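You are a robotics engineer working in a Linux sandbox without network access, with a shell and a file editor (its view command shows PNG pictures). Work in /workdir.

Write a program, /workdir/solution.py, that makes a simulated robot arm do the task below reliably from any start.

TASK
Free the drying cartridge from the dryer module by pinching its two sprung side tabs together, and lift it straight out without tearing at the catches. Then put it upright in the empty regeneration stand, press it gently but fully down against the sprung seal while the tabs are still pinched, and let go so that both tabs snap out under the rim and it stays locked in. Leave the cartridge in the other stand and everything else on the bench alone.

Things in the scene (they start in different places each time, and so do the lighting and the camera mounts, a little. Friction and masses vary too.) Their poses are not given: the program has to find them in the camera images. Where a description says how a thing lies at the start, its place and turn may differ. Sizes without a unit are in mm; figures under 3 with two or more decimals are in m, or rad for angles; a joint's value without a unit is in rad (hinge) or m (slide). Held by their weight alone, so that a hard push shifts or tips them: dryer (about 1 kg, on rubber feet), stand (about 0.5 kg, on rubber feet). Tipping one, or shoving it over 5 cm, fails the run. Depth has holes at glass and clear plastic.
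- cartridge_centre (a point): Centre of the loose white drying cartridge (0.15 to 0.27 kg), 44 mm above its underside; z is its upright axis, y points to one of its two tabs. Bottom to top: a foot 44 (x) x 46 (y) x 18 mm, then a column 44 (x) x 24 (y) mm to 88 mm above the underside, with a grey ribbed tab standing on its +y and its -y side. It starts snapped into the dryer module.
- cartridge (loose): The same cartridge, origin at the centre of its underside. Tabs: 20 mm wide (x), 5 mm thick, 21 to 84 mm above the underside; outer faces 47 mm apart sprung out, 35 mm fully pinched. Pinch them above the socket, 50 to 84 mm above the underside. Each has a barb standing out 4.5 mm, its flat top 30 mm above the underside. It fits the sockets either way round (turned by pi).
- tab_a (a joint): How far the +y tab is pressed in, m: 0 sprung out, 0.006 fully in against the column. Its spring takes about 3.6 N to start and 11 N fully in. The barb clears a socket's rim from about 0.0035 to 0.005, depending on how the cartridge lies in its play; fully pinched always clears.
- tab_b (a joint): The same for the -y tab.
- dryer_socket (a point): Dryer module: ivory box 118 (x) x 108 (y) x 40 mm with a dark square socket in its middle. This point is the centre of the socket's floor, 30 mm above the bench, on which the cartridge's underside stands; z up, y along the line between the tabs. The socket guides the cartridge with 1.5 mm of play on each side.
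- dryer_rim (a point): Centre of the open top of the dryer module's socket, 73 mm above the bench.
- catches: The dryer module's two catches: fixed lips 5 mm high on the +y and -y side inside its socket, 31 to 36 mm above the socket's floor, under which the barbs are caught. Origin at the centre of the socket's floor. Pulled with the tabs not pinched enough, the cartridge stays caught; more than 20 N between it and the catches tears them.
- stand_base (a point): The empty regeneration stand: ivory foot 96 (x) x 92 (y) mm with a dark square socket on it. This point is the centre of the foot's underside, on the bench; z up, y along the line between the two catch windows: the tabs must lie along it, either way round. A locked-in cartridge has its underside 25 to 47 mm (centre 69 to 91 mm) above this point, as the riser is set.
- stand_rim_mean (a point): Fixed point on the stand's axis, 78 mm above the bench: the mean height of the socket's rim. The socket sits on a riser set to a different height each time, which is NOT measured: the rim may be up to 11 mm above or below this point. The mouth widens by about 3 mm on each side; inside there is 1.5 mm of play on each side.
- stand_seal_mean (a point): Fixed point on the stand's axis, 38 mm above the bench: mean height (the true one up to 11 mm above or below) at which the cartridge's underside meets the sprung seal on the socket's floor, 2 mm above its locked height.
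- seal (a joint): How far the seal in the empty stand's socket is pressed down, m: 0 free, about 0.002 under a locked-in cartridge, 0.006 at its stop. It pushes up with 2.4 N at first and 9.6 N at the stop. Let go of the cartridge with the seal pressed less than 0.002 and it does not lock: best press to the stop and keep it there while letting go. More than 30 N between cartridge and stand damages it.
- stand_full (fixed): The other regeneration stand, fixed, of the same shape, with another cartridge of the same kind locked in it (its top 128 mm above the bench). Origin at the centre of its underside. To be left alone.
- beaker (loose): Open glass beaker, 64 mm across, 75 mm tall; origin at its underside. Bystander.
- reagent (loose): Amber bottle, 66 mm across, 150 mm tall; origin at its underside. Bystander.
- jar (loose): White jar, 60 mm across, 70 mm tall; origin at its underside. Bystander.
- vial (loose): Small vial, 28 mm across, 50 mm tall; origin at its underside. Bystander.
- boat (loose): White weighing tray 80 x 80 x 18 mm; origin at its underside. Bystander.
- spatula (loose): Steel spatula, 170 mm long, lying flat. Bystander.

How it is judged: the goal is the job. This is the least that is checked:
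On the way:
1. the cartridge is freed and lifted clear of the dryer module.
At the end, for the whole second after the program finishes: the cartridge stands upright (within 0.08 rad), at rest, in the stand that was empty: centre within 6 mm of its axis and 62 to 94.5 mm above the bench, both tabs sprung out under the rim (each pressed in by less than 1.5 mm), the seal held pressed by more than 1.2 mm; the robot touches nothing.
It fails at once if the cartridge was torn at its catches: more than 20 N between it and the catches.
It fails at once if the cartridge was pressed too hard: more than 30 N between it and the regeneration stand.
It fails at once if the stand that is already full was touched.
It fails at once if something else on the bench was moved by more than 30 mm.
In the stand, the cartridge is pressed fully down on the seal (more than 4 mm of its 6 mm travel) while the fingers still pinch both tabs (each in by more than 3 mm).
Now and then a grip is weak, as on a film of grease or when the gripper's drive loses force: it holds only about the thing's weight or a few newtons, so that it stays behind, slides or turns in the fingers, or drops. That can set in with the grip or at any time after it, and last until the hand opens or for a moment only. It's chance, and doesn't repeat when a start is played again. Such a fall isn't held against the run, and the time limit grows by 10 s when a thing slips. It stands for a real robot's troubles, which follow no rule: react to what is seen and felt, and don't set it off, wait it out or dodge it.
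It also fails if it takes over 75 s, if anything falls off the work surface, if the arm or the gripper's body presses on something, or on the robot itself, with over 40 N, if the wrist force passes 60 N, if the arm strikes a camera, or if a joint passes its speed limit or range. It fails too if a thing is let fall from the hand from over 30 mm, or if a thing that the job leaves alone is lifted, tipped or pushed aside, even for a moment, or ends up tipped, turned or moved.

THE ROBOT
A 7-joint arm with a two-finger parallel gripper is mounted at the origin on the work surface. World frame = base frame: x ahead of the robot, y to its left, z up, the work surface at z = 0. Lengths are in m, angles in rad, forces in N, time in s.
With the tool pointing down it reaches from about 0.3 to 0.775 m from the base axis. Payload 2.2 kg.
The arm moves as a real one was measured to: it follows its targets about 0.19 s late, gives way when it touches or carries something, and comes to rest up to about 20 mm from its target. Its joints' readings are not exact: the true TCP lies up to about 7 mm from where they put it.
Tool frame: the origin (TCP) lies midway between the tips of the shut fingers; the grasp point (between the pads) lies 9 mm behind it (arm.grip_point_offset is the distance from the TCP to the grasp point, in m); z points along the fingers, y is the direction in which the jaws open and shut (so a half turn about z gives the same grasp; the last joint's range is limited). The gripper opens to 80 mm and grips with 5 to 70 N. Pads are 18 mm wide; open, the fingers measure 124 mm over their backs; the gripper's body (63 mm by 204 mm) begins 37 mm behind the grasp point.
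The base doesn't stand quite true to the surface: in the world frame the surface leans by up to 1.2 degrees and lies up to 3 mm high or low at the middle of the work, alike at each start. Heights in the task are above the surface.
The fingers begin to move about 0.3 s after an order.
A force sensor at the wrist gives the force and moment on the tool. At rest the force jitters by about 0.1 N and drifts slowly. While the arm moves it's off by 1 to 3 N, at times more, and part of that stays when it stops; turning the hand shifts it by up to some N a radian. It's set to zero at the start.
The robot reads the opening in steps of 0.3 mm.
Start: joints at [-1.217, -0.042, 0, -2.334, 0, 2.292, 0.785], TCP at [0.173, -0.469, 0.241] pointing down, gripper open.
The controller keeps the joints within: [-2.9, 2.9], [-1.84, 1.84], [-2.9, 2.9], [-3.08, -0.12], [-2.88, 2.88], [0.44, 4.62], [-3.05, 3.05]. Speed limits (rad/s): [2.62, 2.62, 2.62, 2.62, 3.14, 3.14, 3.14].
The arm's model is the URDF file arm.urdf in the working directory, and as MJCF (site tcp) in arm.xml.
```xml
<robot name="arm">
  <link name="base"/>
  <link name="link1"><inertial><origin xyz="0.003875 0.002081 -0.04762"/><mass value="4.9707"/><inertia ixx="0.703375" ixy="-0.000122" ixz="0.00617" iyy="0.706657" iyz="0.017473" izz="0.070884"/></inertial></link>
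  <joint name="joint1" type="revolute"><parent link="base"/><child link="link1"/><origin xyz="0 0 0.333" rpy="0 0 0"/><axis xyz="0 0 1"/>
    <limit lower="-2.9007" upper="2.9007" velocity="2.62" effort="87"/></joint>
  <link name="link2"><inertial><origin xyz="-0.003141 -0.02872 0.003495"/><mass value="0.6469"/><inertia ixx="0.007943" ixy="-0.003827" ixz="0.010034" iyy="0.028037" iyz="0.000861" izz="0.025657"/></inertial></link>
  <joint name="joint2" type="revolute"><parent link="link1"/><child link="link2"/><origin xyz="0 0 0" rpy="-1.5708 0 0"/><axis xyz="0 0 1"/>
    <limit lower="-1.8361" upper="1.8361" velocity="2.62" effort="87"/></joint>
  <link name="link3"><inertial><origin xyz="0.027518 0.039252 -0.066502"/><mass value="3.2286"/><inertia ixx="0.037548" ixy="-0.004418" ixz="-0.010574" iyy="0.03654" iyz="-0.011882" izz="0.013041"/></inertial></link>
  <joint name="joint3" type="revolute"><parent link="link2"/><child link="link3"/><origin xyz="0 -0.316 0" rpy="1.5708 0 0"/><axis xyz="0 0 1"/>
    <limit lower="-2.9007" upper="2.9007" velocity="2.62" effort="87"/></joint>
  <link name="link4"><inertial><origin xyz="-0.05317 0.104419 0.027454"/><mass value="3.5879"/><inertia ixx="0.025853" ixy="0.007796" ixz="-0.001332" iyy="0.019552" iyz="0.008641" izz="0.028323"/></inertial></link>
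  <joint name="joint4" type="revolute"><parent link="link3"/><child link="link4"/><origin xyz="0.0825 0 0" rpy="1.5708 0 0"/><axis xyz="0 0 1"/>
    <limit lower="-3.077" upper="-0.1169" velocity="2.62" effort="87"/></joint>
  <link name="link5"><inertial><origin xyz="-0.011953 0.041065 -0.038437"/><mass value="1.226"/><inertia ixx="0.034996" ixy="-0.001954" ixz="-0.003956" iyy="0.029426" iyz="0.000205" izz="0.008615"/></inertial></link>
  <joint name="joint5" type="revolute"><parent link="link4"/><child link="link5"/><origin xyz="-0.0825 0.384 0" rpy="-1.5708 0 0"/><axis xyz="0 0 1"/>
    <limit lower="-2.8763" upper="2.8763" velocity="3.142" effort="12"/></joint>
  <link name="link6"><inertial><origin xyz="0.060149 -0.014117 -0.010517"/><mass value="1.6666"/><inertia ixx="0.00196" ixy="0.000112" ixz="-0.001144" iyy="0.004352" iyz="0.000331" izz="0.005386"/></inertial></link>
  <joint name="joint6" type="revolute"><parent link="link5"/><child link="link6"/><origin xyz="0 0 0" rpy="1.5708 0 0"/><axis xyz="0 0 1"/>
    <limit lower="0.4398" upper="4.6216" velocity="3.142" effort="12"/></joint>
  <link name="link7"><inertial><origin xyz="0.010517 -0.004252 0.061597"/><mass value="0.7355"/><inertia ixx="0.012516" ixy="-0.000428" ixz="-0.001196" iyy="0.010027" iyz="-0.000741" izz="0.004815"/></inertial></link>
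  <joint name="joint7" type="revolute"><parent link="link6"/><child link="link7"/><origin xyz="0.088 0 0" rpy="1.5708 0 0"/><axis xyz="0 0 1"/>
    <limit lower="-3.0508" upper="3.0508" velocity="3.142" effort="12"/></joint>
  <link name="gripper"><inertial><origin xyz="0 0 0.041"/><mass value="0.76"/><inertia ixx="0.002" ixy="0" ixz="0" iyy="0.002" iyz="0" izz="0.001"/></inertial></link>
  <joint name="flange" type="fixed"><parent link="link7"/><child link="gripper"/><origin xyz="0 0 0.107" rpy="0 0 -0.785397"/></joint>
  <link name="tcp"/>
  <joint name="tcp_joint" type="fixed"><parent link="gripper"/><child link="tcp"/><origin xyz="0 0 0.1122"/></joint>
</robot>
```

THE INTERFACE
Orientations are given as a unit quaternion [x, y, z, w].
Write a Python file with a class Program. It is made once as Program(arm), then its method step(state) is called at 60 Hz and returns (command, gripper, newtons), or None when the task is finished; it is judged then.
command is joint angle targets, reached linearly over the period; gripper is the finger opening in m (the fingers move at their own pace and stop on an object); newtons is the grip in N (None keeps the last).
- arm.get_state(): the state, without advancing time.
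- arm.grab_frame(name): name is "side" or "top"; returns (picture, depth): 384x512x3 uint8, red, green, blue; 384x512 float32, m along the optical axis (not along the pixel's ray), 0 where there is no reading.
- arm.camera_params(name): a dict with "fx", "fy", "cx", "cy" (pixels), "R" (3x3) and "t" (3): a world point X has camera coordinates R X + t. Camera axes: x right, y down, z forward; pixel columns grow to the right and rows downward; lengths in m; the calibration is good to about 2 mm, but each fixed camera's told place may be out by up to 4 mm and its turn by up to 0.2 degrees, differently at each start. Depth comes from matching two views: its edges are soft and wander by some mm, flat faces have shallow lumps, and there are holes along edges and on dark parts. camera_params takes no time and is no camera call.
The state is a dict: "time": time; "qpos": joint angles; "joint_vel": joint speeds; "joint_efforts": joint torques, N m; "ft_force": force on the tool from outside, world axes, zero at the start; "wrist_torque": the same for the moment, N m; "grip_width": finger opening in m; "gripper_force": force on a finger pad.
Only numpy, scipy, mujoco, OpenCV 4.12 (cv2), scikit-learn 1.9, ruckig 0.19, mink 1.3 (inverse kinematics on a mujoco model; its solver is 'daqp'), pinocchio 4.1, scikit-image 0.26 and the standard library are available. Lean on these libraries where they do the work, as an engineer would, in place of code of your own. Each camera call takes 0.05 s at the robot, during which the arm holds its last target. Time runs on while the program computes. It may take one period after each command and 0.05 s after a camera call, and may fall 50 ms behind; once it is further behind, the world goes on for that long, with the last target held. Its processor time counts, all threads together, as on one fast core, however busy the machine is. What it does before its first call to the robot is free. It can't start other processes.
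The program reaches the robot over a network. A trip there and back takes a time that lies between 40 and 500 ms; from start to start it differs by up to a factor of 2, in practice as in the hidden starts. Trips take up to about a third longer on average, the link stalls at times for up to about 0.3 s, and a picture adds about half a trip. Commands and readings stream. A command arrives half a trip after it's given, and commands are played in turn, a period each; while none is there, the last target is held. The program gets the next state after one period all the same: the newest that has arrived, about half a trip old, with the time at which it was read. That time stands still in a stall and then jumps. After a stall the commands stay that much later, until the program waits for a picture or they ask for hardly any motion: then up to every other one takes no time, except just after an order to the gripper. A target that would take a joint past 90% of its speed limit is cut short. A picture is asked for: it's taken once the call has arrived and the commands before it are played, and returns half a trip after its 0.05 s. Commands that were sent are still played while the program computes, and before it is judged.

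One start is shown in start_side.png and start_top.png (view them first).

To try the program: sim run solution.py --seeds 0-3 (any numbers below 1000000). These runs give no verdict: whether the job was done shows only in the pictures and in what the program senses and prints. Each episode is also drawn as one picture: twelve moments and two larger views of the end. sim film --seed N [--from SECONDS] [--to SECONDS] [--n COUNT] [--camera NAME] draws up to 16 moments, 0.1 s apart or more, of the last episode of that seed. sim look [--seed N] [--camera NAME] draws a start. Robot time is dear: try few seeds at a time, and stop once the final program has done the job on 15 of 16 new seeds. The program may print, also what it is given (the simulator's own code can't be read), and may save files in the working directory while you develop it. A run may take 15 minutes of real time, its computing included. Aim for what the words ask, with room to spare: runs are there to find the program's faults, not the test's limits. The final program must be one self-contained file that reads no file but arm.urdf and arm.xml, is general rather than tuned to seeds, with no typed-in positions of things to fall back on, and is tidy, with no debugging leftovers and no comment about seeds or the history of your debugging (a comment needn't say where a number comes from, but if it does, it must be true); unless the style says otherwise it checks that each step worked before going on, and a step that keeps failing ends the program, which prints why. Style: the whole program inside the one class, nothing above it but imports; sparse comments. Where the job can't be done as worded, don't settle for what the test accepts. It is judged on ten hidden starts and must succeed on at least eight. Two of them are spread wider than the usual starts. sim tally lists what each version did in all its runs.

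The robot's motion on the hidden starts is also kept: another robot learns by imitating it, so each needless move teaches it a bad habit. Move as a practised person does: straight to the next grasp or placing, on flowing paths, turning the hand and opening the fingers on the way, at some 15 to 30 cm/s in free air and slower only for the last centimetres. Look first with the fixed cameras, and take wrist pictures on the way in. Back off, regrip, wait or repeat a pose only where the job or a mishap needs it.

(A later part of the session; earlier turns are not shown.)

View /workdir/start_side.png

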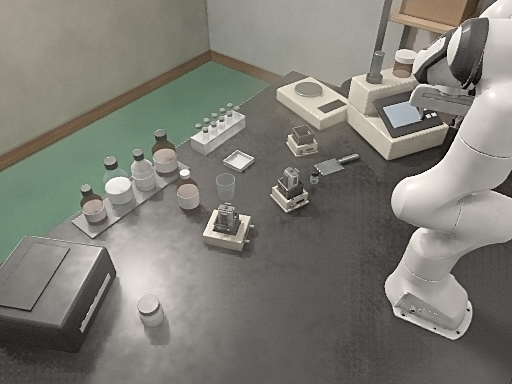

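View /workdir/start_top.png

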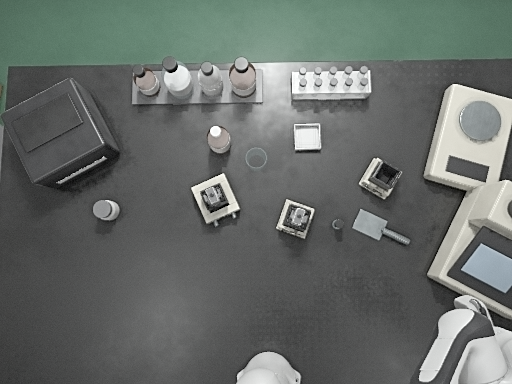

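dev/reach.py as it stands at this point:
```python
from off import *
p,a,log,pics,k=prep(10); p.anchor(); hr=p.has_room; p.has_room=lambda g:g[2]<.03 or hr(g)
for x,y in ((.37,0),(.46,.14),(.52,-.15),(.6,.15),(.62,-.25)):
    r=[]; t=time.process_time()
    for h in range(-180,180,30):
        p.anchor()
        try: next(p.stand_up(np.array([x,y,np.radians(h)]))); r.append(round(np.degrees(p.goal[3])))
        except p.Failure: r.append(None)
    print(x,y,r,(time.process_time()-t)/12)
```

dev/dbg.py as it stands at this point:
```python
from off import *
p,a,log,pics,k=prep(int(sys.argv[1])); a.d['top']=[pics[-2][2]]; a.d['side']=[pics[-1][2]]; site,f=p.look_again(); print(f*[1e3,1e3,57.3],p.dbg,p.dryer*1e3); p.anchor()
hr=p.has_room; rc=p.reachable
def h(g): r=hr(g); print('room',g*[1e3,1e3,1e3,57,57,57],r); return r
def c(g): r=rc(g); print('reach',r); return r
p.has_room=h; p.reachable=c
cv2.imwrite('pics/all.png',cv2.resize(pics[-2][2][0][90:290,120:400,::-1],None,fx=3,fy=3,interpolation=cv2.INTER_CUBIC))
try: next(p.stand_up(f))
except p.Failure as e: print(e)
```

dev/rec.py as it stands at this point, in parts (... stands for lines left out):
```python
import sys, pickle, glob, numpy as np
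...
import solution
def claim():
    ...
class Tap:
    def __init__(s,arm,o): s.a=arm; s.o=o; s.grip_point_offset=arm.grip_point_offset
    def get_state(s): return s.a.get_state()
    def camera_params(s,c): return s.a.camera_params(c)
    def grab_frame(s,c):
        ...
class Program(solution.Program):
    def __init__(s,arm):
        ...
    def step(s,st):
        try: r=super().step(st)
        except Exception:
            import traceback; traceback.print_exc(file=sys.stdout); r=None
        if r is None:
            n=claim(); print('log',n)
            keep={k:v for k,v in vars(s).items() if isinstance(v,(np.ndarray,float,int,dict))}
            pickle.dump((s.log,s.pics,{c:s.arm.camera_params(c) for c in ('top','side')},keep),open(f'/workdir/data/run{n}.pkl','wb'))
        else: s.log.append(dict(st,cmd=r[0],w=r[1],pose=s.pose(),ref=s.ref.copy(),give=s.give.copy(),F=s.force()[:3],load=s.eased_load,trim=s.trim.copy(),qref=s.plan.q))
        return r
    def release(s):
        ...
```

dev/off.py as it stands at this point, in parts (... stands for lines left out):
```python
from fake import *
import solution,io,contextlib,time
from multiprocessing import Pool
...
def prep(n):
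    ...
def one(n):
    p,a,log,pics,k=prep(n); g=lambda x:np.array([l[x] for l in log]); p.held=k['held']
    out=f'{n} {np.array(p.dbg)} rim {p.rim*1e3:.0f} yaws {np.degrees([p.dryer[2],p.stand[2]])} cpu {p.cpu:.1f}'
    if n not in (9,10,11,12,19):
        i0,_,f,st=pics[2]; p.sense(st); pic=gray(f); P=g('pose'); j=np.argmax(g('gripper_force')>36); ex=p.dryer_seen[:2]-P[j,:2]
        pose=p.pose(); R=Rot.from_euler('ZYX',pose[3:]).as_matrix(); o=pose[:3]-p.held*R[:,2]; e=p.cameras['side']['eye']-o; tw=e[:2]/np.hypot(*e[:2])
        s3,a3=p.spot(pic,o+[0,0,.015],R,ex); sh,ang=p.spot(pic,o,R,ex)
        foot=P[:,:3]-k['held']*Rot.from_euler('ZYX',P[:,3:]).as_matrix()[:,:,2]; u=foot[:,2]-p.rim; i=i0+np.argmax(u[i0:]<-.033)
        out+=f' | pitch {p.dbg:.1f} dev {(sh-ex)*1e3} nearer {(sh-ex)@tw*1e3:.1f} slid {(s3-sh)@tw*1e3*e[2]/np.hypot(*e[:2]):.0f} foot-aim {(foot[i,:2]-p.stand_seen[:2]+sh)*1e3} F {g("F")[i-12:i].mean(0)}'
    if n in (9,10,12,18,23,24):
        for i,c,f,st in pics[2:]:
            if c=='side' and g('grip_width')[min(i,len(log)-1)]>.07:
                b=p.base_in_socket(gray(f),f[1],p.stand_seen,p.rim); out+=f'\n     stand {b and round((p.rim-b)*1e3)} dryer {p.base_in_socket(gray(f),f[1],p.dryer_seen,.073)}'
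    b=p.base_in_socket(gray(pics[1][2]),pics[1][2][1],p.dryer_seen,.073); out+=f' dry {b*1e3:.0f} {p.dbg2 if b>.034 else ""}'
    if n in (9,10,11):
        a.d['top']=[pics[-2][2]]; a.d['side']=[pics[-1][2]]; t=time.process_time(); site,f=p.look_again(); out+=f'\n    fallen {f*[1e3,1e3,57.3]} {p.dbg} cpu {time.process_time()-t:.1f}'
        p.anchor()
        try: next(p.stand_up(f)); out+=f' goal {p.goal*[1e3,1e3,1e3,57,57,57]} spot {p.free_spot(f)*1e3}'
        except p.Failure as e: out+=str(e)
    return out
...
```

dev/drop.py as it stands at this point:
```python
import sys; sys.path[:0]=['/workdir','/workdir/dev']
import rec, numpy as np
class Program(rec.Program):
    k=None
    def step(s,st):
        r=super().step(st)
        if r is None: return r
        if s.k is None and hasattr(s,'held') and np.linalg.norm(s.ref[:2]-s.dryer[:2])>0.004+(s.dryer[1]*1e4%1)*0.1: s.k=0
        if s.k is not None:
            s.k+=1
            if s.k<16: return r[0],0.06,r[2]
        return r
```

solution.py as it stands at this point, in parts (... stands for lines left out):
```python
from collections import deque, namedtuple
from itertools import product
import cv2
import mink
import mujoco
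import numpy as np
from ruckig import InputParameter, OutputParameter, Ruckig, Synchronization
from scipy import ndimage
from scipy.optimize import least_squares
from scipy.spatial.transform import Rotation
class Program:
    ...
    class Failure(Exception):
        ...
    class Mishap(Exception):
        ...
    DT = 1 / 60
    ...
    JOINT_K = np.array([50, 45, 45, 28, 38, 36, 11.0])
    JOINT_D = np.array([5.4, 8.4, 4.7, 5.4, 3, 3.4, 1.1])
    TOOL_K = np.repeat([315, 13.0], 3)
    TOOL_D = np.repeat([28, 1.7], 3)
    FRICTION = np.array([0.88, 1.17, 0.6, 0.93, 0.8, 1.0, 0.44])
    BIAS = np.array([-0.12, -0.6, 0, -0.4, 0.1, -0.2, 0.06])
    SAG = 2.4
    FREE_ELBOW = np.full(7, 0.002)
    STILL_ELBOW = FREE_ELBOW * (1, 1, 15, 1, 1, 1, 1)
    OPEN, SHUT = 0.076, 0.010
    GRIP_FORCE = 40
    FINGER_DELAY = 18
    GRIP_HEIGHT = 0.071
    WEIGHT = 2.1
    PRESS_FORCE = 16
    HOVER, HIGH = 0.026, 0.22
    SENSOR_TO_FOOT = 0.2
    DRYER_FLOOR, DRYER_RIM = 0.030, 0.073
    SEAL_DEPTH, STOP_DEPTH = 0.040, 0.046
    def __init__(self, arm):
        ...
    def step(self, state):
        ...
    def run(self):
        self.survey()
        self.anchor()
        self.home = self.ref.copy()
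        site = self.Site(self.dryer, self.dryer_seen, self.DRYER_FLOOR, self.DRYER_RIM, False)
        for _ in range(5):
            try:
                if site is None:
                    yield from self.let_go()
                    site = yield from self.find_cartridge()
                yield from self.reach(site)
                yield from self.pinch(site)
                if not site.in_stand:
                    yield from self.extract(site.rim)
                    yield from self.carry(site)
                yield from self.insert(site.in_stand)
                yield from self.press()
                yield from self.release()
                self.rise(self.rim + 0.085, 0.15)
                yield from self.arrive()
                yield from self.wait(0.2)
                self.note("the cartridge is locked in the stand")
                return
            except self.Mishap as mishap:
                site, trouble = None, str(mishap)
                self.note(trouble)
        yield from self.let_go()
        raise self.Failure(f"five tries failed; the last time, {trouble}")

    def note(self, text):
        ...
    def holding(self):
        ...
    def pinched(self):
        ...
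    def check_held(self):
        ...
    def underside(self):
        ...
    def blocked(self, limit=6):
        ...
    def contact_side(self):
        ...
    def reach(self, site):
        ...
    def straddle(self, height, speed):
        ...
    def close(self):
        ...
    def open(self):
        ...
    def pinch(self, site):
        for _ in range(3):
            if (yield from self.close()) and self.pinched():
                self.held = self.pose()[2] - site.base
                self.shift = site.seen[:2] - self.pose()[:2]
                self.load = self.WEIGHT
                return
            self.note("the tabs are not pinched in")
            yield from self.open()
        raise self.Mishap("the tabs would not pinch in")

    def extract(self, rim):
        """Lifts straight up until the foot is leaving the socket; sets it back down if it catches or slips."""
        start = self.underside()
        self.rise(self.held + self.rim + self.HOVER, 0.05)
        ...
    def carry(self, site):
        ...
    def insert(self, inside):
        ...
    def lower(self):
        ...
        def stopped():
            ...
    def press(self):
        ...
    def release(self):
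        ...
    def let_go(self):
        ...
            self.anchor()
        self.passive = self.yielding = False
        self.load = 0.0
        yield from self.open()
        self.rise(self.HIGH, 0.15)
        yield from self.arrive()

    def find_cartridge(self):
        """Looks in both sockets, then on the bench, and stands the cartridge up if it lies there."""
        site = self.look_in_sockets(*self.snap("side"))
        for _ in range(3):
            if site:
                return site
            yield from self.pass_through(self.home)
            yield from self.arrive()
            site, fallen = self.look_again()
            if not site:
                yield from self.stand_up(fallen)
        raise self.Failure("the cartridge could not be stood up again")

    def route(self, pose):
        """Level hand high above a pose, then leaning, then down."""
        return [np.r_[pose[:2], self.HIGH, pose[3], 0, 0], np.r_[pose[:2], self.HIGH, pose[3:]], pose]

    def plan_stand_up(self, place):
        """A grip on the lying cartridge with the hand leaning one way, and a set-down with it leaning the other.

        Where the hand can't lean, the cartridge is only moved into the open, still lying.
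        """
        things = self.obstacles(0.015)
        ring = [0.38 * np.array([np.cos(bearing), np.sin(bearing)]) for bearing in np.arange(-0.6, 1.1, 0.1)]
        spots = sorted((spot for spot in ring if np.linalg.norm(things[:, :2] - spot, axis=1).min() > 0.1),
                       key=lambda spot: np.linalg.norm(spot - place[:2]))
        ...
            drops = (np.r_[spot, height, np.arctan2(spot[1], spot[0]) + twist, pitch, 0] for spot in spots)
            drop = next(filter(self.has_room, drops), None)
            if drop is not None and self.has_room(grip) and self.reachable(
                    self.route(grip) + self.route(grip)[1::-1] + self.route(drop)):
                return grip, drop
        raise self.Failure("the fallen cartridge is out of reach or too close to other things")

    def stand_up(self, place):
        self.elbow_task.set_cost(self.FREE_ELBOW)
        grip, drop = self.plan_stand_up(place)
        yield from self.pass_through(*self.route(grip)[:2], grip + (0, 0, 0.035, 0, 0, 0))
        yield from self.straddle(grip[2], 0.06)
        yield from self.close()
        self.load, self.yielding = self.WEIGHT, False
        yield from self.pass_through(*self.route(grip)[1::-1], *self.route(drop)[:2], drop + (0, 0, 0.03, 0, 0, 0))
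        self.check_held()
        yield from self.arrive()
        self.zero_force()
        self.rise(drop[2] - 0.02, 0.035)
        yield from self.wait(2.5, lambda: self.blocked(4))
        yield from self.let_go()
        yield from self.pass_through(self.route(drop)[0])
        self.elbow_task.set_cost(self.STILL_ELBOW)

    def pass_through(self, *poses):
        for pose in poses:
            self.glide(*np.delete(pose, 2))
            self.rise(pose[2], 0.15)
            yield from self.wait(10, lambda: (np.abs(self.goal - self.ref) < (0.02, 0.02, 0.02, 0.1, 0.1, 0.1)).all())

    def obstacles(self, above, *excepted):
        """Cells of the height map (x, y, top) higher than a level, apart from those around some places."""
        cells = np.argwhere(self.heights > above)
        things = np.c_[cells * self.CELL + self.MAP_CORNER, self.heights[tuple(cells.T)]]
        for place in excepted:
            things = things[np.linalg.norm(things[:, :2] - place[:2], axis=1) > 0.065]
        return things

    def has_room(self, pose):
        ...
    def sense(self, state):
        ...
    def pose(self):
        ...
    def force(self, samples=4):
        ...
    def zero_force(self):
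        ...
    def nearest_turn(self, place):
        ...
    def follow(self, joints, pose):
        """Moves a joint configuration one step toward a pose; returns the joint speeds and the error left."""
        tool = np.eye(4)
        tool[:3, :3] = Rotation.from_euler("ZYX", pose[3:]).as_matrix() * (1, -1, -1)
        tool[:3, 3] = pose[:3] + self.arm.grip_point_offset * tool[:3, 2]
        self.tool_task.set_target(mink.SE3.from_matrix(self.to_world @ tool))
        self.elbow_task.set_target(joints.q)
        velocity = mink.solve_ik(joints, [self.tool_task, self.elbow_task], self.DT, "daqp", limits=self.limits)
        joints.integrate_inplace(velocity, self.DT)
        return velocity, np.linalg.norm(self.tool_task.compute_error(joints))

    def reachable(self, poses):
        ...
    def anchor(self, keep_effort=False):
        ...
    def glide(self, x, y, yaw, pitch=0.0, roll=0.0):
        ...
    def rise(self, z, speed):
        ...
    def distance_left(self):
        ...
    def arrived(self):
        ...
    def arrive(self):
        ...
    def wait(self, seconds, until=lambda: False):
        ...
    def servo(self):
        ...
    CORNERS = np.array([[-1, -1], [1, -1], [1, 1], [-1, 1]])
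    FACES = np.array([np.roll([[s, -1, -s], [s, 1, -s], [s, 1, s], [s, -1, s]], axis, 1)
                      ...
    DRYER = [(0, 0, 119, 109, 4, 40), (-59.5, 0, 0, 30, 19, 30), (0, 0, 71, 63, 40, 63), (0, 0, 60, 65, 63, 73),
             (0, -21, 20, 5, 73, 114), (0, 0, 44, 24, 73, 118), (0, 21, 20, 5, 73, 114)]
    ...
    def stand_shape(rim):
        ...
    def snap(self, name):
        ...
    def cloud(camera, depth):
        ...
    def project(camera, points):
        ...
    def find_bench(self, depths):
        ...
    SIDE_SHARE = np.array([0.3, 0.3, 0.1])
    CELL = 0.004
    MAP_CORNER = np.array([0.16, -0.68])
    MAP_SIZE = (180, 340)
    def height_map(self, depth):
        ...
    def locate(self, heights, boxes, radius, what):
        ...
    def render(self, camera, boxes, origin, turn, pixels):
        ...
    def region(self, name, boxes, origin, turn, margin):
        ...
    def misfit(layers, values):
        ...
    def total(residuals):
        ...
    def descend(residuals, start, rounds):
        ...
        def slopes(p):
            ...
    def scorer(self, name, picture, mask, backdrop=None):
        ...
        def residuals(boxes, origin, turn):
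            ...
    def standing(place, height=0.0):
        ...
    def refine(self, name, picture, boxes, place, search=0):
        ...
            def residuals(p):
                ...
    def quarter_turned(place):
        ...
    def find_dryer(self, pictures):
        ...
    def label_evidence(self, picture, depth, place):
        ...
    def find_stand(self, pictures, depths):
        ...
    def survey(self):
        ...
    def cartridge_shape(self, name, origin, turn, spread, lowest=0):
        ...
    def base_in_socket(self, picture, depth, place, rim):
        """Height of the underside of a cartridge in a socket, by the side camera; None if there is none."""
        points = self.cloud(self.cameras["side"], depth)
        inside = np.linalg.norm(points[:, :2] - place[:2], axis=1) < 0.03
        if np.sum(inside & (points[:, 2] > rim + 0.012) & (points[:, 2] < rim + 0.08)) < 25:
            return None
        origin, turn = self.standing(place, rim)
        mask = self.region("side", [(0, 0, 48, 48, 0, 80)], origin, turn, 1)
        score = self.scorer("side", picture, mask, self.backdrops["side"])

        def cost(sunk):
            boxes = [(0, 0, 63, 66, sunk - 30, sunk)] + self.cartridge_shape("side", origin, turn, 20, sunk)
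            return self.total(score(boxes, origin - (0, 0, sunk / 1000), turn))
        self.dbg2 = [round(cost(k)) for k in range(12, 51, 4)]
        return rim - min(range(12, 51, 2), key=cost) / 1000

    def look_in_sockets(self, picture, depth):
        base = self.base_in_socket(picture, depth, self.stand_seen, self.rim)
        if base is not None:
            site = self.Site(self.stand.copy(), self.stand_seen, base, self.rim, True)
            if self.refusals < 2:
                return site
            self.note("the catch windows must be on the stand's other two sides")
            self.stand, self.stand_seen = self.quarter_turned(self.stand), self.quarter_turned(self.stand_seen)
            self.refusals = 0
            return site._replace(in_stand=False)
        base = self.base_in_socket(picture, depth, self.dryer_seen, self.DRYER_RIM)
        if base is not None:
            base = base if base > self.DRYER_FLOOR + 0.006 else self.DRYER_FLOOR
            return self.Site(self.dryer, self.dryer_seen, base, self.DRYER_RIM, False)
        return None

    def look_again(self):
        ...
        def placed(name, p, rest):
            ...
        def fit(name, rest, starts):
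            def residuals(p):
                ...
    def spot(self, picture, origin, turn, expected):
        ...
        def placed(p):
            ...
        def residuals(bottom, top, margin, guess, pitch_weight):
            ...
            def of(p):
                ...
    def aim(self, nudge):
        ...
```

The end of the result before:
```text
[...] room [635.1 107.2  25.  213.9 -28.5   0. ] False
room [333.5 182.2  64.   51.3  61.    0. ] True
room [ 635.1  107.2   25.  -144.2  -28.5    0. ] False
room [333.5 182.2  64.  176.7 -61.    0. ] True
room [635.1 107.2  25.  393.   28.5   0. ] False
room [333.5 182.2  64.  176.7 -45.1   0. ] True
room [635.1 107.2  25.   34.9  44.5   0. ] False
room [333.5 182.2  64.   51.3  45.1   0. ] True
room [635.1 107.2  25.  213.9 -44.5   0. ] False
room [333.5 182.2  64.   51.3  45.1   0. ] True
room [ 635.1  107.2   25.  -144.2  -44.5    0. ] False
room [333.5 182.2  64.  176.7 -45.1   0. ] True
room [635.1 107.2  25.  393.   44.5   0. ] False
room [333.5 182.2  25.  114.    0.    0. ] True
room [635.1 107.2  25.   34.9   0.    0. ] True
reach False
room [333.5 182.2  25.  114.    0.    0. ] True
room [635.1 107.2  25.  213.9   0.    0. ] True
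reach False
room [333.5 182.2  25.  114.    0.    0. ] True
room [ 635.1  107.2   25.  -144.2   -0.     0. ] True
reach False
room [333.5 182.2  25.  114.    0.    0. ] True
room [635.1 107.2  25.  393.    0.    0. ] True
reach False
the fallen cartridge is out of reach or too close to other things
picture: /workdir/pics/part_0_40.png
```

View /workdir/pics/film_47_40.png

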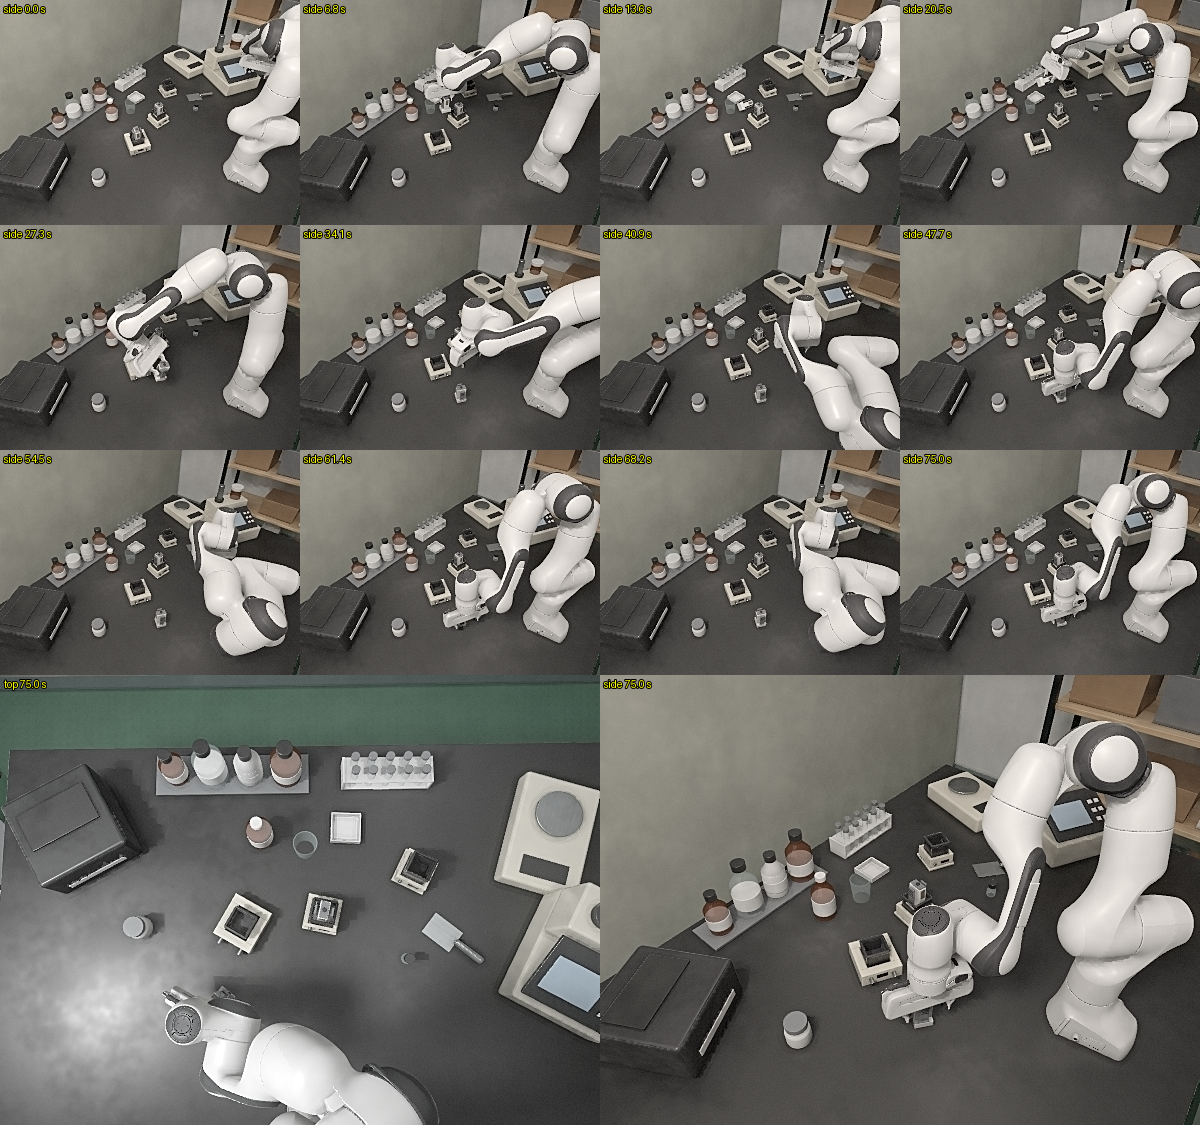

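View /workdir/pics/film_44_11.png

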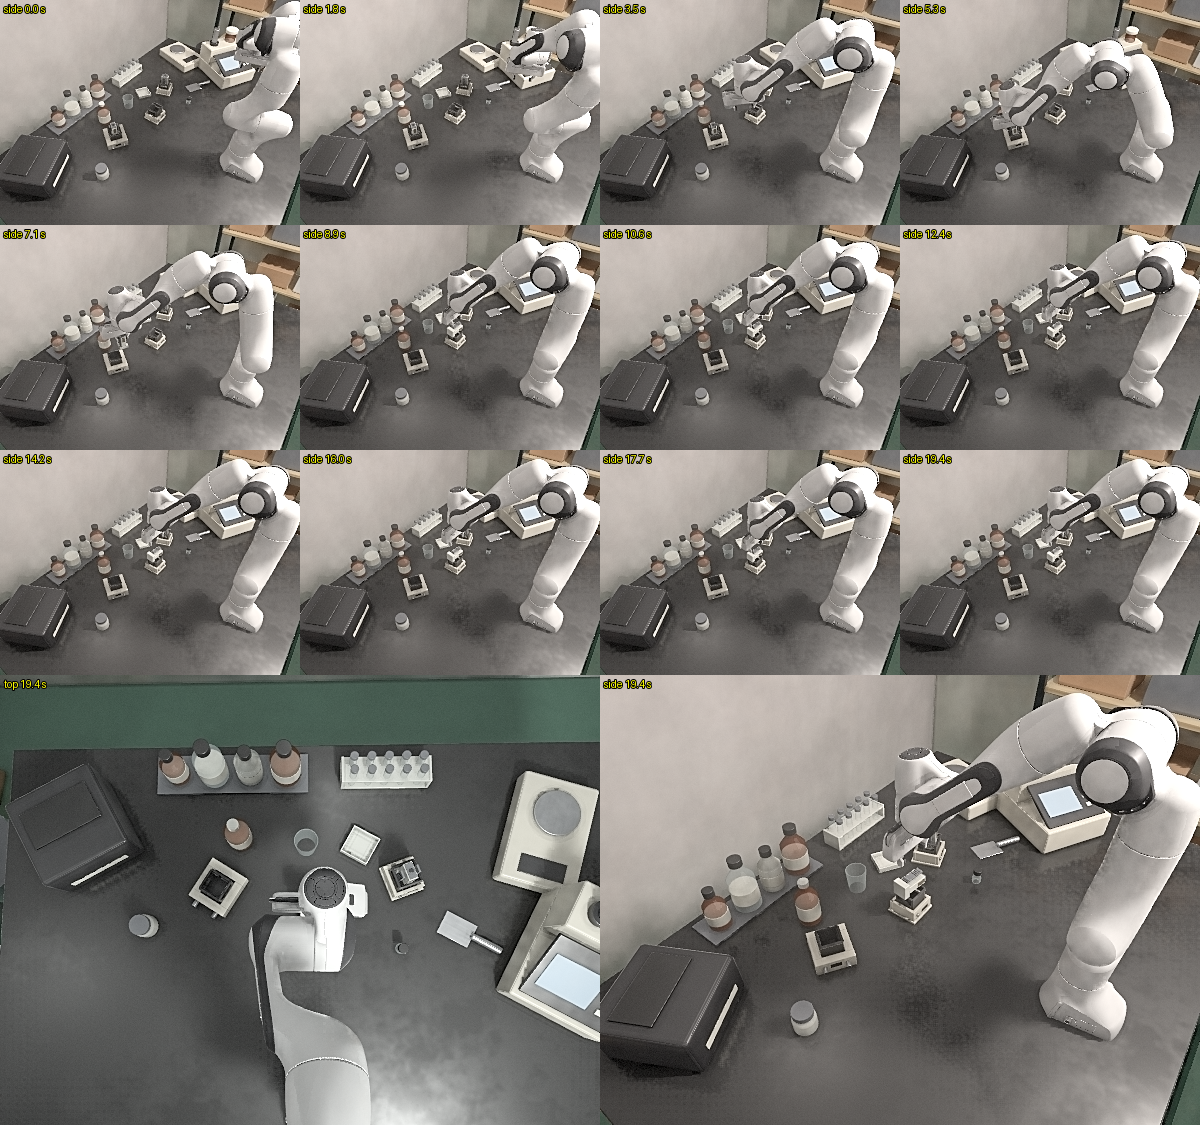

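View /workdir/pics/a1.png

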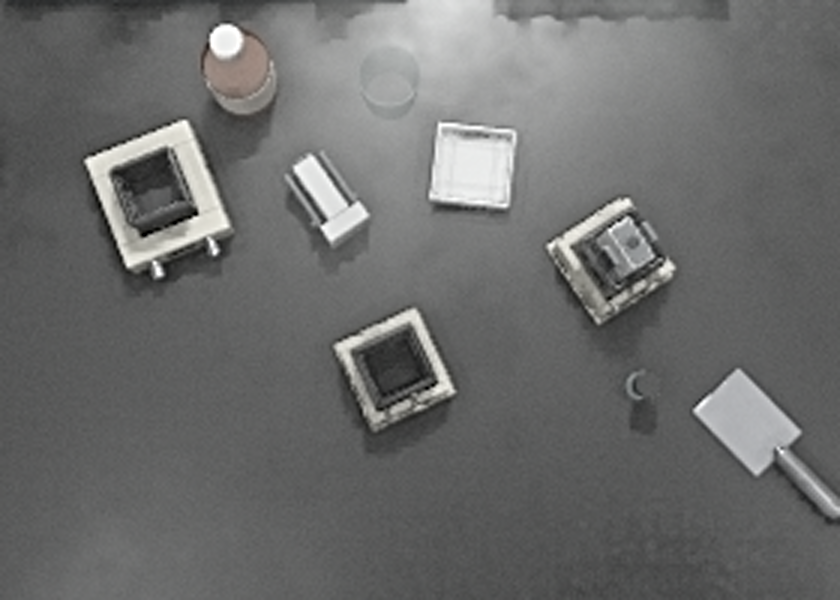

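```bash
cd /workdir; sim film --seed 40 --from 37 --to 45 --n 4 --camera top; sim film --seed 40 --from 37 --to 45 --n 4 --camera side; ls pics | grep part; cat > dev/dbg2.py <<'E'
from off import *
import mink
np.set_printoptions(precision=2)
p,a,log,pics,k=prep(31); p.anchor(); p.elbow_task.set_cost(p.FREE_ELBOW)
def test(poses):
    j=mink.Configuration(p.model,p.plan.q); mx=0
    for k,(s,e) in enumerate(zip([p.ref]+poses,poses)):
        n=2+int(np.abs((e-s)*(4,4,4,1,1,1)).max()/.04)
        for i,pose in enumerate(np.linspace(s,e,n)):
            v,err=p.follow(j,pose); mx=max(mx,abs(v).max()/60)
            if err>.004 or mx>.1: return f'seg {k} {i}/{n} err {err:.4f} step {mx:.3f} j{abs(v).argmax()+1} {j.q}'
    return f'ok {mx:.3f} {j.q}'
g=np.r_[.635,.107,.025,.61,0,0]; d=np.r_[.333,.182,.025,2,0,0]; print(test(p.route(g)+p.route(g)[1::-1]+p.route(d)))
E
python dev/dbg2.py
```

```text
picture: /workdir/pics/part_1_40.png
picture: /workdir/pics/part_2_40.png
part_0_40.png
part_1_40.png
part_2_40.png
seg 7 12/21 err 0.0048 step 0.093 j5 [-0.46 -0.03  0.98 -2.78  0.09  2.74 -0.78]
```

View /workdir/pics/part_1_40.png

View /workdir/pics/part_2_40.png

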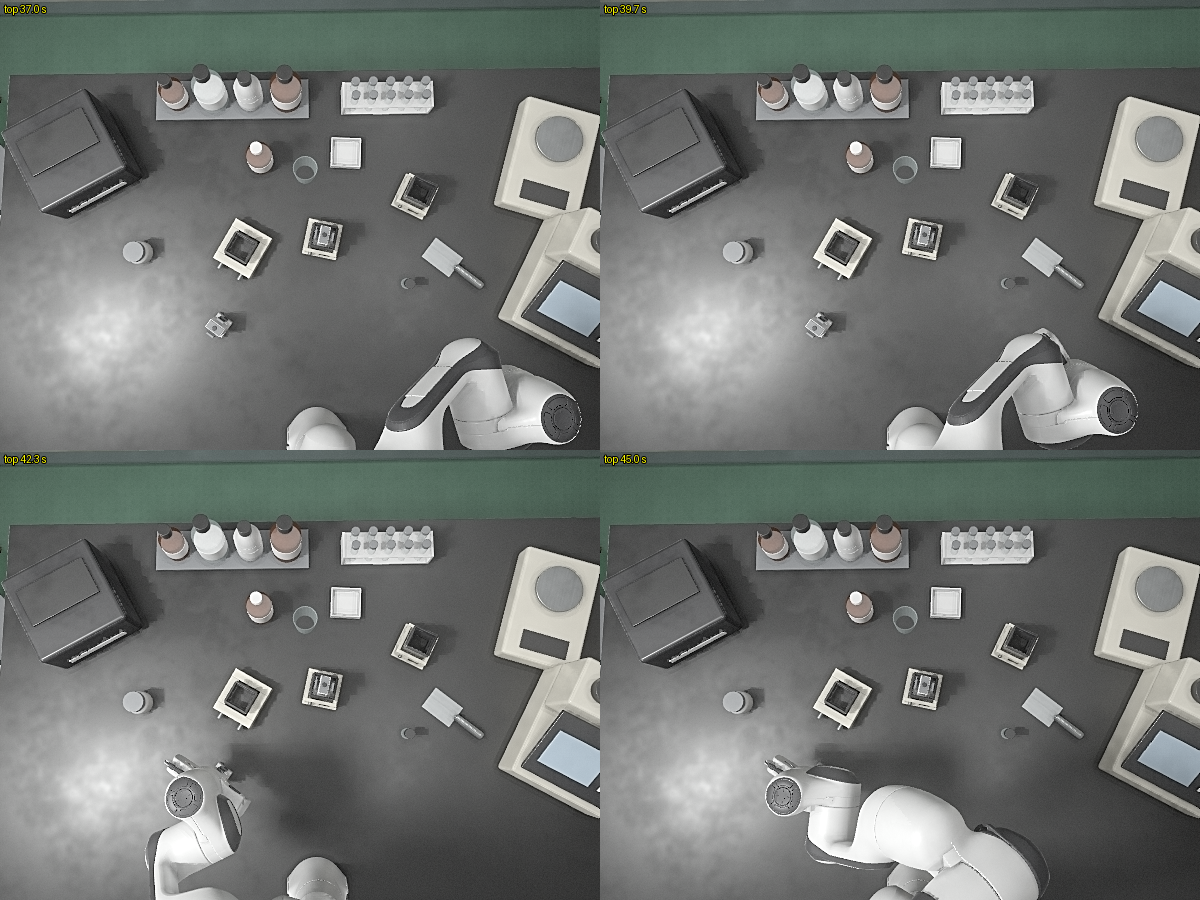

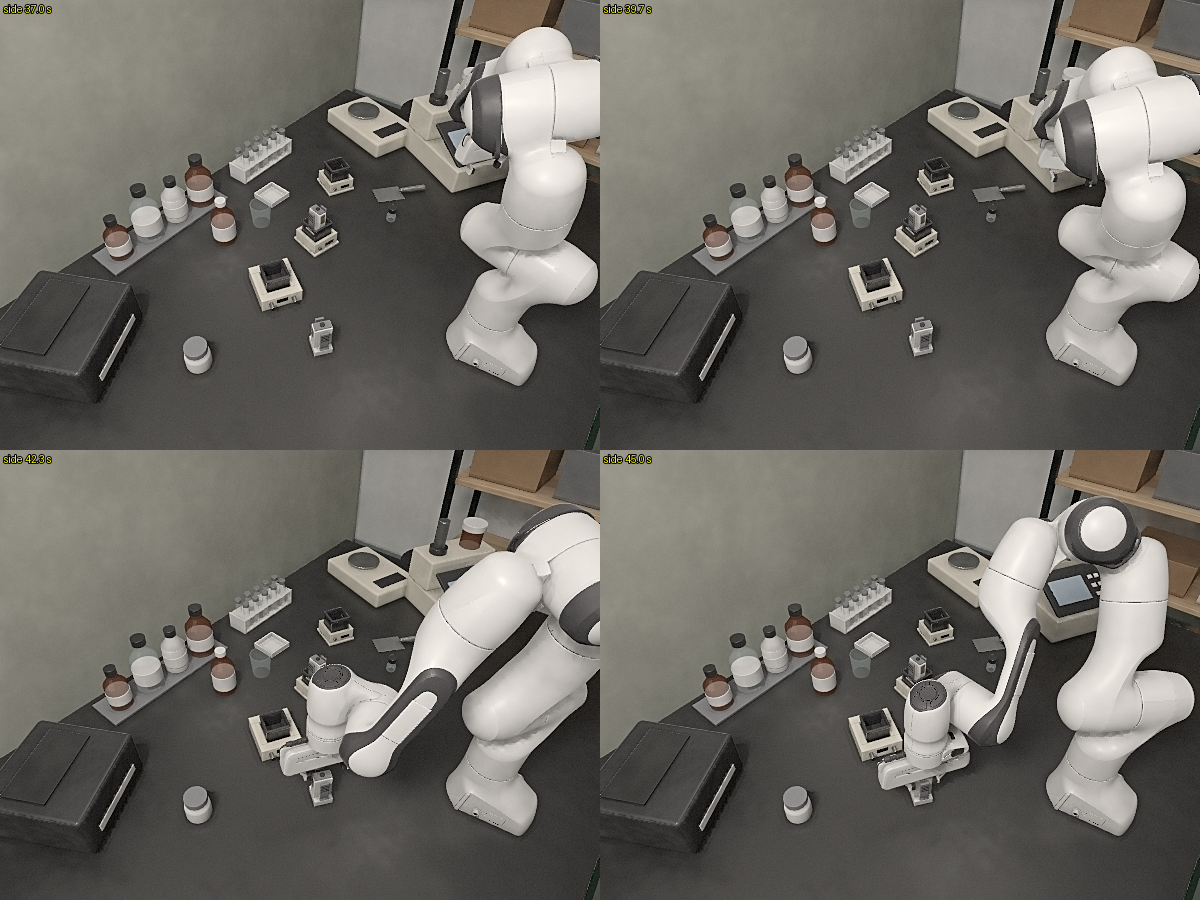

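```bash
cd /workdir; python - <<'E'
s=open('solution.py').read()
a=s.index("    def find_cartridge("); b=s.index("    def route(")
s=s[:a]+'''    def find_cartridge(self):
        """Looks in both sockets, then on the bench, and stands the cartridge up if it lies there."""
        if site := self.look_in_sockets(*self.snap("side")):
            return site
        midway = (self.ref + self.home) / 2
        if np.linalg.norm(midway[:2]) < 0.29:
            midway[:2] *= 0.38 / np.linalg.norm(midway[:2])
            yield from self.pass_through(midway)
        yield from self.pass_through(self.home)
        yield from self.arrive()
        site, lying = self.look_again()
        self.elbow_task.set_cost(self.FREE_ELBOW)
        for _ in range(2):
            if not site:
                site, lying = yield from self.stand_up(lying)
        self.elbow_task.set_cost(self.STILL_ELBOW)
        if not site:
            raise self.Failure("there is no room to stand the cartridge up")
        return site

'''+s[b:]
a=s.index("    def stand_up("); b=s.index("    def pass_through(")
s=s[:a]+'''    def stand_up(self, place):
        """Returns the cartridge's new site, or else where it now lies."""
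        grip, drop = self.plan_stand_up(place)
        yield from self.pass_through(*self.route(grip)[:2], grip + (0, 0, 0.04, 0, 0, 0))
        yield from self.straddle(grip[2], 0.06)
        yield from self.close()
        across_tabs = self.pinched()
        self.load, self.yielding = self.WEIGHT, False
        yield from self.pass_through(*self.route(grip)[1::-1], *self.route(drop)[:2], drop + (0, 0, 0.03, 0, 0, 0))
        yield from self.arrive()
        self.check_held()
        self.zero_force()
        self.rise(drop[2] - 0.02, 0.035)
        yield from self.wait(2.5, lambda: self.blocked(4))
        yield from self.let_go()
        yield from self.pass_through(self.route(drop)[0])
        if drop[4] == 0:
            heading = place[2] + drop[3] - grip[3]
            return None, np.r_[drop[:2] - 0.02 * np.array([np.cos(heading), np.sin(heading)]), heading]
        yield from self.arrive()
        place = np.r_[drop[:2], drop[3] + (0 if across_tabs else np.pi / 2)]
        shape = self.cartridge_shape("side", *self.standing(place), 21)
        seen = self.refine("side", self.snap("side")[0], shape, place + np.r_[self.shift, 0], 7)
        place[:2] = (place[:2] + seen[:2] - self.shift) / 2
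        return self.Site(place, seen, 0.0, 0.085, False), None

'''+s[b:]
s=s.replace("        self.elbow_task.set_target(joints.q)\n","""        posture = joints.q
        posture[2] -= np.clip(0.05 * posture[2], -0.008, 0.008)
        self.elbow_task.set_target(posture)
""")
s=s.replace('''            self.note("the tabs are not pinched in")
            yield from self.open()
''','''            self.note("the tabs are not pinched in")
            wrong_sides = site.base == 0 and self.state["gripper_force"] > 0.9 * self.GRIP_FORCE
            yield from self.open()
            if wrong_sides:
                yield from self.let_go()
                site.place[2] += np.pi / 2
                yield from self.reach(site)
''')
s=s.replace("""        return rim - min(range(12, 51, 2), key=cost) / 1000""","""        sunk = min(range(10, 55, 2), key=lambda depth: cost(depth) * (0.95 if 40 <= depth <= 44 else 1))
        return rim - sunk / 1000 if 14 < sunk < 52 else None""")
s=s.replace("        self.dbg2 = [round(cost(k)) for k in range(12, 51, 4)]\n","        self.dbg2 = [round(cost(k)) for k in range(10, 55, 4)]\n")
s=s.replace("        self.home = self.ref.copy()\n","        self.home, self.shift = self.ref.copy(), (self.dryer_seen - self.dryer)[:2]\n")
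open('solution.py','w').write(s)
r=open('dev/rec.py').read().replace("        if r is None:\n","        if r is None or st['time']>72:\n            r=None\n"); open('dev/rec.py','w').write(r)
o=open('dev/off.py').read().replace("if n in (9,10,12,18,23,24):","if n in (9,10,12,18,23,24,30):").replace("if n not in (9,10,11,12,19):","if n not in (9,10,11,12,19,30):").replace("round((p.rim-b)*1e3)}","round((p.rim-b)*1e3)} {p.dbg2 if n==30 else \"\"}").replace(" spot {p.free_spot(f)*1e3}","")
open('dev/off.py','w').write(o)
E
export OMP_NUM_THREADS=1 OPENBLAS_NUM_THREADS=1; python dev/off.py 12 18 23 24 30; python dev/reach.py; python dev/dbg.py 31 | tail -3
cat > dev/wide.py <<'E'
from off import *
import mink
np.set_printoptions(precision=2)
p,a,log,pics,k=prep(10); p.anchor(); rng=np.random.default_rng(0); lo=np.full(7,9.); hi=-lo; bad=0
for t in range(300):
    while True:
        d=np.array([rng.uniform(.34,.7),rng.uniform(-.02,.46),rng.uniform(-1,1)]); s=np.array([rng.uniform(.34,.68),rng.uniform(-.46,.12),rng.uniform(-1,1)])
        if max(np.hypot(*d[:2]),np.hypot(*s[:2]))<.775: break
    p.anchor(); r0=p.ref.copy(); yd=p.nearest_turn(d); p.ref[3]=yd; ys=p.nearest_turn(s); p.ref=r0
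    poses=[np.r_[d[:2],z,yd,0,0] for z in (.18,.1,.22)]+[np.r_[s[:2],z,ys,0,0] for z in (.24,.09)]
    j=mink.Configuration(p.model,p.plan.q); me=0
    for a_,b_ in zip([r0]+poses,poses):
        for pose in np.linspace(a_,b_,2+int(np.abs((b_-a_)*(4,4,4,1,1,1)).max()/.02)):
            v,e=p.follow(j,pose); lo=np.minimum(lo,j.q); hi=np.maximum(hi,j.q); me=max(me,e)
    if me>.002: print(d,s,me)
print(lo,hi)
E
python dev/wide.py
```

```text
12 [ 1.6 -1.   0.5] rim 83 yaws [-24.3 -11.3] cpu 1.4
     stand 24  dryer None dry 31 
18 [0.5 1.8 0.3] rim 73 yaws [-11.8 -22. ] cpu 1.5 | pitch 0.6 dev [ 2.5 -0. ] nearer -1.6 slid 14 foot-aim [1.1 0.4] F [ 0.  -0.   0.1]
     stand 44  dryer None dry 31 
23 [ 0.7 -2.9  3.8] rim 85 yaws [-9.  31.5] cpu 1.8 | pitch 4.8 dev [ 0.3 -0.8] nearer -0.8 slid 4 foot-aim [-2.1  2. ] F [-0.6  0.2 12.2]
     stand 34  dryer None
     stand 44  dryer None
     stand 44  dryer None
     stand 44  dryer None
     stand 44  dryer None dry 31 
24 [ 1.  -2.2 -0.7] rim 74 yaws [-1.8 33.7] cpu 1.3 | pitch 1.4 dev [ 1.2 -1.8] nearer -2.2 slid 3 foot-aim [-1.5  1.6] F [-0.3  0.  -0.2]
     stand 26  dryer None
     stand 26  dryer None
     stand 24  dryer None
     stand 24  dryer None
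     stand 24  dryer None dry 33 
30 [ 0.4 -0.5  0.8] rim 80 yaws [-32.3   0.8] cpu 1.1
     stand 40 [618, 595, 610, 592, 587, 577, 569, 566, 580, 582, 590, 606] dryer None
     stand 40 [630, 605, 619, 602, 596, 587, 582, 577, 588, 591, 600, 617] dryer None
     stand 40 [631, 606, 620, 602, 595, 589, 583, 577, 587, 590, 598, 614] dryer None
     stand 40 [638, 614, 626, 608, 602, 599, 593, 586, 596, 600, 608, 623] dryer None dry 31 
0.37 0 [0, 30, -120, -90, -60, -30, 0, 30, 60, 90, 120, 150] 0.18433214266666664
0.46 0.14 [0, 30, 60, -90, -60, -30, 0, 30, 60, 90, 120, 150] 0.15783970616666668
0.52 -0.15 [0, 30, -120, -90, -60, -30, 0, 30, 60, 90, 120, 150] 0.15055628441666666
0.6 0.15 [0, 30, 60, -90, -60, -30, 0, 30, 60, 90, 120, 150] 0.16311945658333338
0.62 -0.25 [0, -150, -120, -90, -60, -30, 0, 30, 60, 90, 120, 150] 0.1818396399166667
room [333.5 182.2  25.  114.    0.    0. ] True
room [635.1 107.2  25.   34.9   0.    0. ] True
reach True
[0.37 0.38 0.57] [ 0.42  0.05 -0.88] 0.005385287124363645
[0.35 0.33 0.23] [ 0.35 -0.04 -0.97] 0.008282283751057398
[0.36 0.35 0.64] [ 0.48 -0.29 -0.45] 0.005347048675692043
[ 0.34  0.21 -0.63] [0.67 0.06 0.92] 0.002058481575522372
[0.34 0.33 0.35] [ 0.56 -0.06  0.17] 0.012752246910416298
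[0.35 0.45 0.63] [ 0.38  0.03 -0.48] 0.01750794643595413
[ 0.37  0.42 -0.7 ] [0.37 0.1  0.33] 0.011411090282274685
[ 0.34  0.23 -0.25] [ 0.64 -0.27  0.33] 0.00502792253588324
[0.36 0.29 0.94] [ 0.36 -0.02 -0.54] 0.0027835902034447444
[ 0.36  0.3  -0.98] [ 0.36 -0.45  0.15] 0.004895100235123239
[0.36 0.42 0.15] [ 0.35 -0.01 -0.36] 0.012987559375644955
[0.34 0.35 0.25] [ 0.66  0.08 -0.16] 0.014131240465243848
[ 0.36  0.34 -0.44] [ 0.57 -0.3   0.68] 0.006154127509318099
[0.37 0.36 0.14] [ 0.37  0.11 -0.78] 0.004334087934785403
[-1.22 -1.02 -0.78 -3.02 -0.71  1.84 -1.88] [ 0.99  1.05  0.83 -0.95  0.78  2.84  2.54]
```

```bash
cd /workdir; python - <<'E'
s=open('solution.py').read()
a=s.index("        midway = (self.ref"); b=s.index("        yield from self.pass_through(self.home)")
s=s[:a]+s[b:]
s=s.replace('''        tool[:3, 3] = pose[:3] + self.arm.grip_point_offset * tool[:3, 2]
''','''        tool[:3, 3] = pose[:3] + self.arm.grip_point_offset * tool[:3, 2]
        # A path that cuts close to the base is bowed smoothly out to 0.3 m.
        radius = np.linalg.norm(pose[:2])
        inner = np.clip(radius, 0.26, 0.34)
        tool[:2, 3] += pose[:2] / radius * (max(inner - radius, 0) + (0.34 - inner) ** 2 / 0.16)
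''')
a=s.index("        self.dbg2 ="); b=s.index("    def look_in_sockets")
s=s[:a]+'''        depths = np.arange(14, 51, 2)
        costs = np.array([cost(sunk) for sunk in depths])
        if costs.min() > 0.87 * costs.max():
            raise self.Failure("the cartridge lies askew on a socket")
        seated = (depths >= 40) & (depths <= 44)
        return rim - depths[np.argmin(np.where(seated, 0.95, 1) * costs)] / 1000

'''+s[b:]
open('solution.py','w').write(s)
E
python dev/wide.py; cat > dev/ratio.py <<'E'
from off import *
def one(n):
    p,a,log,pics,k=prep(n); T=[]; t=p.total; p.total=lambda r:(T.append(t(r)),T[-1])[1]
    try: p.base_in_socket(gray(pics[1][2]),pics[1][2][1],p.dryer_seen,.073)
    except p.Failure: pass
    return round(min(T)/max(T),2)
print([float(x) for x in Pool(4).map(one,range(1,33))])
E
python dev/ratio.py
cat > dev/fault.py <<'E'
import sys; sys.path[:0]=['/workdir','/workdir/dev']
import rec, numpy as np
class Program(rec.Program):
    mode=None; weak=False; done=False
    def trig(s,m):
        if s.mode==m and not s.done: s.weak=s.done=True
    def pinch(s,site):
        s.trig('pinch'); yield from super().pinch(site)
        if s.mode=='slid' and not s.done: s.done=True; s.held-=s.slid
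    def reach(s,site):
        if s.mode=='slid' and not s.done: site=site._replace(base=site.base+s.slid)
        yield from super().reach(site)
    def extract(s,r): s.trig('extract'); yield from super().extract(r)
    def carry(s,site): s.trig('carry'); yield from super().carry(site)
    def lower(s): s.trig('lower'); yield from super().lower()
    def press(s): s.trig('press'); yield from super().press()
    def step(s,st):
        r=super().step(st)
        if r is None: return r
        if r[1]>.05: s.weak=False
        return (r[0],r[1],5) if s.weak else r
E
for m in pinch extract carry lower press slid; do printf "import sys; sys.path[:0]=['/workdir/dev']\nimport fault\nclass Program(fault.Program):\n    mode='$m'; slid=.012\n" > dev/f_$m.py; done
i=50; for m in pinch extract carry press slid; do echo == $m; sim run dev/f_$m.py --seeds $i | grep -v -e printed -e drawn -e "1 run"; i=$((i+1)); done; sim run dev/drop.py --seeds 40-41 | grep -v -e printed
```

```text
[-1.22 -0.62 -0.   -2.96 -0.04  1.84 -1.88] [ 0.91  1.05  0.   -0.95  0.02  2.84  2.54]
[0.6600000262260437, 0.6600000262260437, 0.5699999928474426, 0.6200000047683716, 0.6299999952316284, 0.6499999761581421, 0.5899999737739563, 0.6700000166893005, 0.7599999904632568, 0.550000011920929, 0.75, 0.5899999737739563, 0.6499999761581421, 0.6600000262260437, 0.6800000071525574, 0.6200000047683716, 0.6299999952316284, 0.699999988079071, 0.6000000238418579, 0.47999998927116394, 0.6600000262260437, 0.6299999952316284, 0.5799999833106995, 0.8199999928474426, 0.5799999833106995, 0.6000000238418579, 0.8199999928474426, 0.550000011920929, 0.550000011920929, 0.550000011920929, 0.75, 0.5699999928474426]
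== pinch
seed 50: ran (17.99 s, 0.71 s of it while the program computed)
  peaks (forces smoothed over 0.04 s; joint_speed as a share of its limit): {'wrist_N': 14.37, 'joint_speed': 0.31}
    6.7 s: the tabs are not pinched in
    aim [ 6.9 -2.7] 1.4 dev [ 3.9 -4.4] nearer -5.8
    pressed -48.9 rim 87.0 [ 1.6  0.1 14.3] -20.0 dryer [0.53 0.36 0.57] stand [ 0.46 -0.11 -0.13] lag 9
    16.6 s: the cartridge is locked in the stand
    log 33
== extract
seed 51: ran (20.0 s, 0.4 s of it while the program computed)
  peaks (forces smoothed over 0.04 s; joint_speed as a share of its limit): {'wrist_N': 15.01, 'joint_speed': 0.31}
    5.8 s: the cartridge did not come out
    aim [2. 6.] -1.4 dev [7.6 6.5] nearer 2.1
    pressed -47.6 rim 76.0 [-2.2  1.3 15.1] -13.9 dryer [ 0.49  0.3  -0.33] stand [ 0.46 -0.18  0.35] lag 15
    18.6 s: the cartridge is locked in the stand
    log 34
== carry
seed 52: ran (22.67 s, 0.58 s of it while the program computed)
  peaks (forces smoothed over 0.04 s; joint_speed as a share of its limit): {'wrist_N': 15.51, 'joint_speed': 0.33}
    aim [2. 1.] 0.4 dev [-0.7  0.5] nearer 0.8
    10.0 s: the cartridge stopped short of the seal
    aim [1.1 1.3] 0.6 dev [-1.5  0.8] nearer 1.5
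    11.6 s: the cartridge stopped short of the seal
    aim [0.7 0.8] 2.5 dev [-1.9  0.4] nearer 1.3
    14.3 s: the cartridge stuck on its way into the stand
    pressed -49.3 rim 77.0 [ 0.4  1.1 14.1] -22 dryer [ 0.48  0.25 -0.59] stand [ 0.48 -0.07 -0.03] lag 9
    21.3 s: the cartridge is locked in the stand
    log 35
== press
seed 53: ran (20.19 s, 0.5 s of it while the program computed)
  peaks (forces smoothed over 0.04 s; joint_speed as a share of its limit): {'wrist_N': 14.77, 'joint_speed': 0.29}
    aim [3.4 1. ] 0.6 dev [3.  0.5] nearer -1.1
    12.2 s: the grip slipped in the stand
    pressed -46.7 rim 84.0 [-2.8  1.4 14.6] -13.9 dryer [0.53 0.24 0.52] stand [ 0.56 -0.33 -0.22] lag 8
    18.9 s: the cartridge is locked in the stand
    log 36
== slid
seed 54: ran (13.29 s, 0.47 s of it while the program computed)
  peaks (forces smoothed over 0.04 s; joint_speed as a share of its limit): {'wrist_N': 12.95, 'joint_speed': 0.27}
    aim [-12.4  18.1] 1.0 dev [-4.4 13.1] nearer 13.3
    7.4 s: the cartridge has slid down in the fingers
    pressed -45.9 rim 86.0 [-0.6 -1.1 14. ] -17.3 dryer [0.54 0.13 0.09] stand [ 0.48 -0.04  0.26] lag 10
    11.9 s: the cartridge is locked in the stand
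    log 37
seed 40: ran (57.96 s, 1.4 s of it while the program computed)
  peaks (forces smoothed over 0.04 s; joint_speed as a share of its limit): {'wrist_N': 13.88, 'joint_speed': 0.39}
    7.6 s: the cartridge is not in the fingers
    aim [-4.9  7.2] 2.1 dev [-6.9  5.5] nearer 8.4
    pressed -44.0 rim 83.0 [ 1.5  0.4 14. ] -17.1 dryer [ 0.47  0.19 -0.53] stand [ 0.62 -0.28 -0.46] lag 9
    56.5 s: the cartridge is locked in the stand
    log 39
seed 41: ran (15.01 s, 0.96 s of it while the program computed)
  peaks (forces smoothed over 0.04 s; joint_speed as a share of its limit): {'wrist_N': 3.9, 'joint_speed': 0.36}
    8.2 s: the cartridge is not in the fingers
    Stopped: the fallen cartridge is out of reach or too close to other things
    log 38
seed 40 drawn, picture: /workdir/pics/film_54_40.png
seed 41 drawn, picture: /workdir/pics/film_54_41.png
2 run
```

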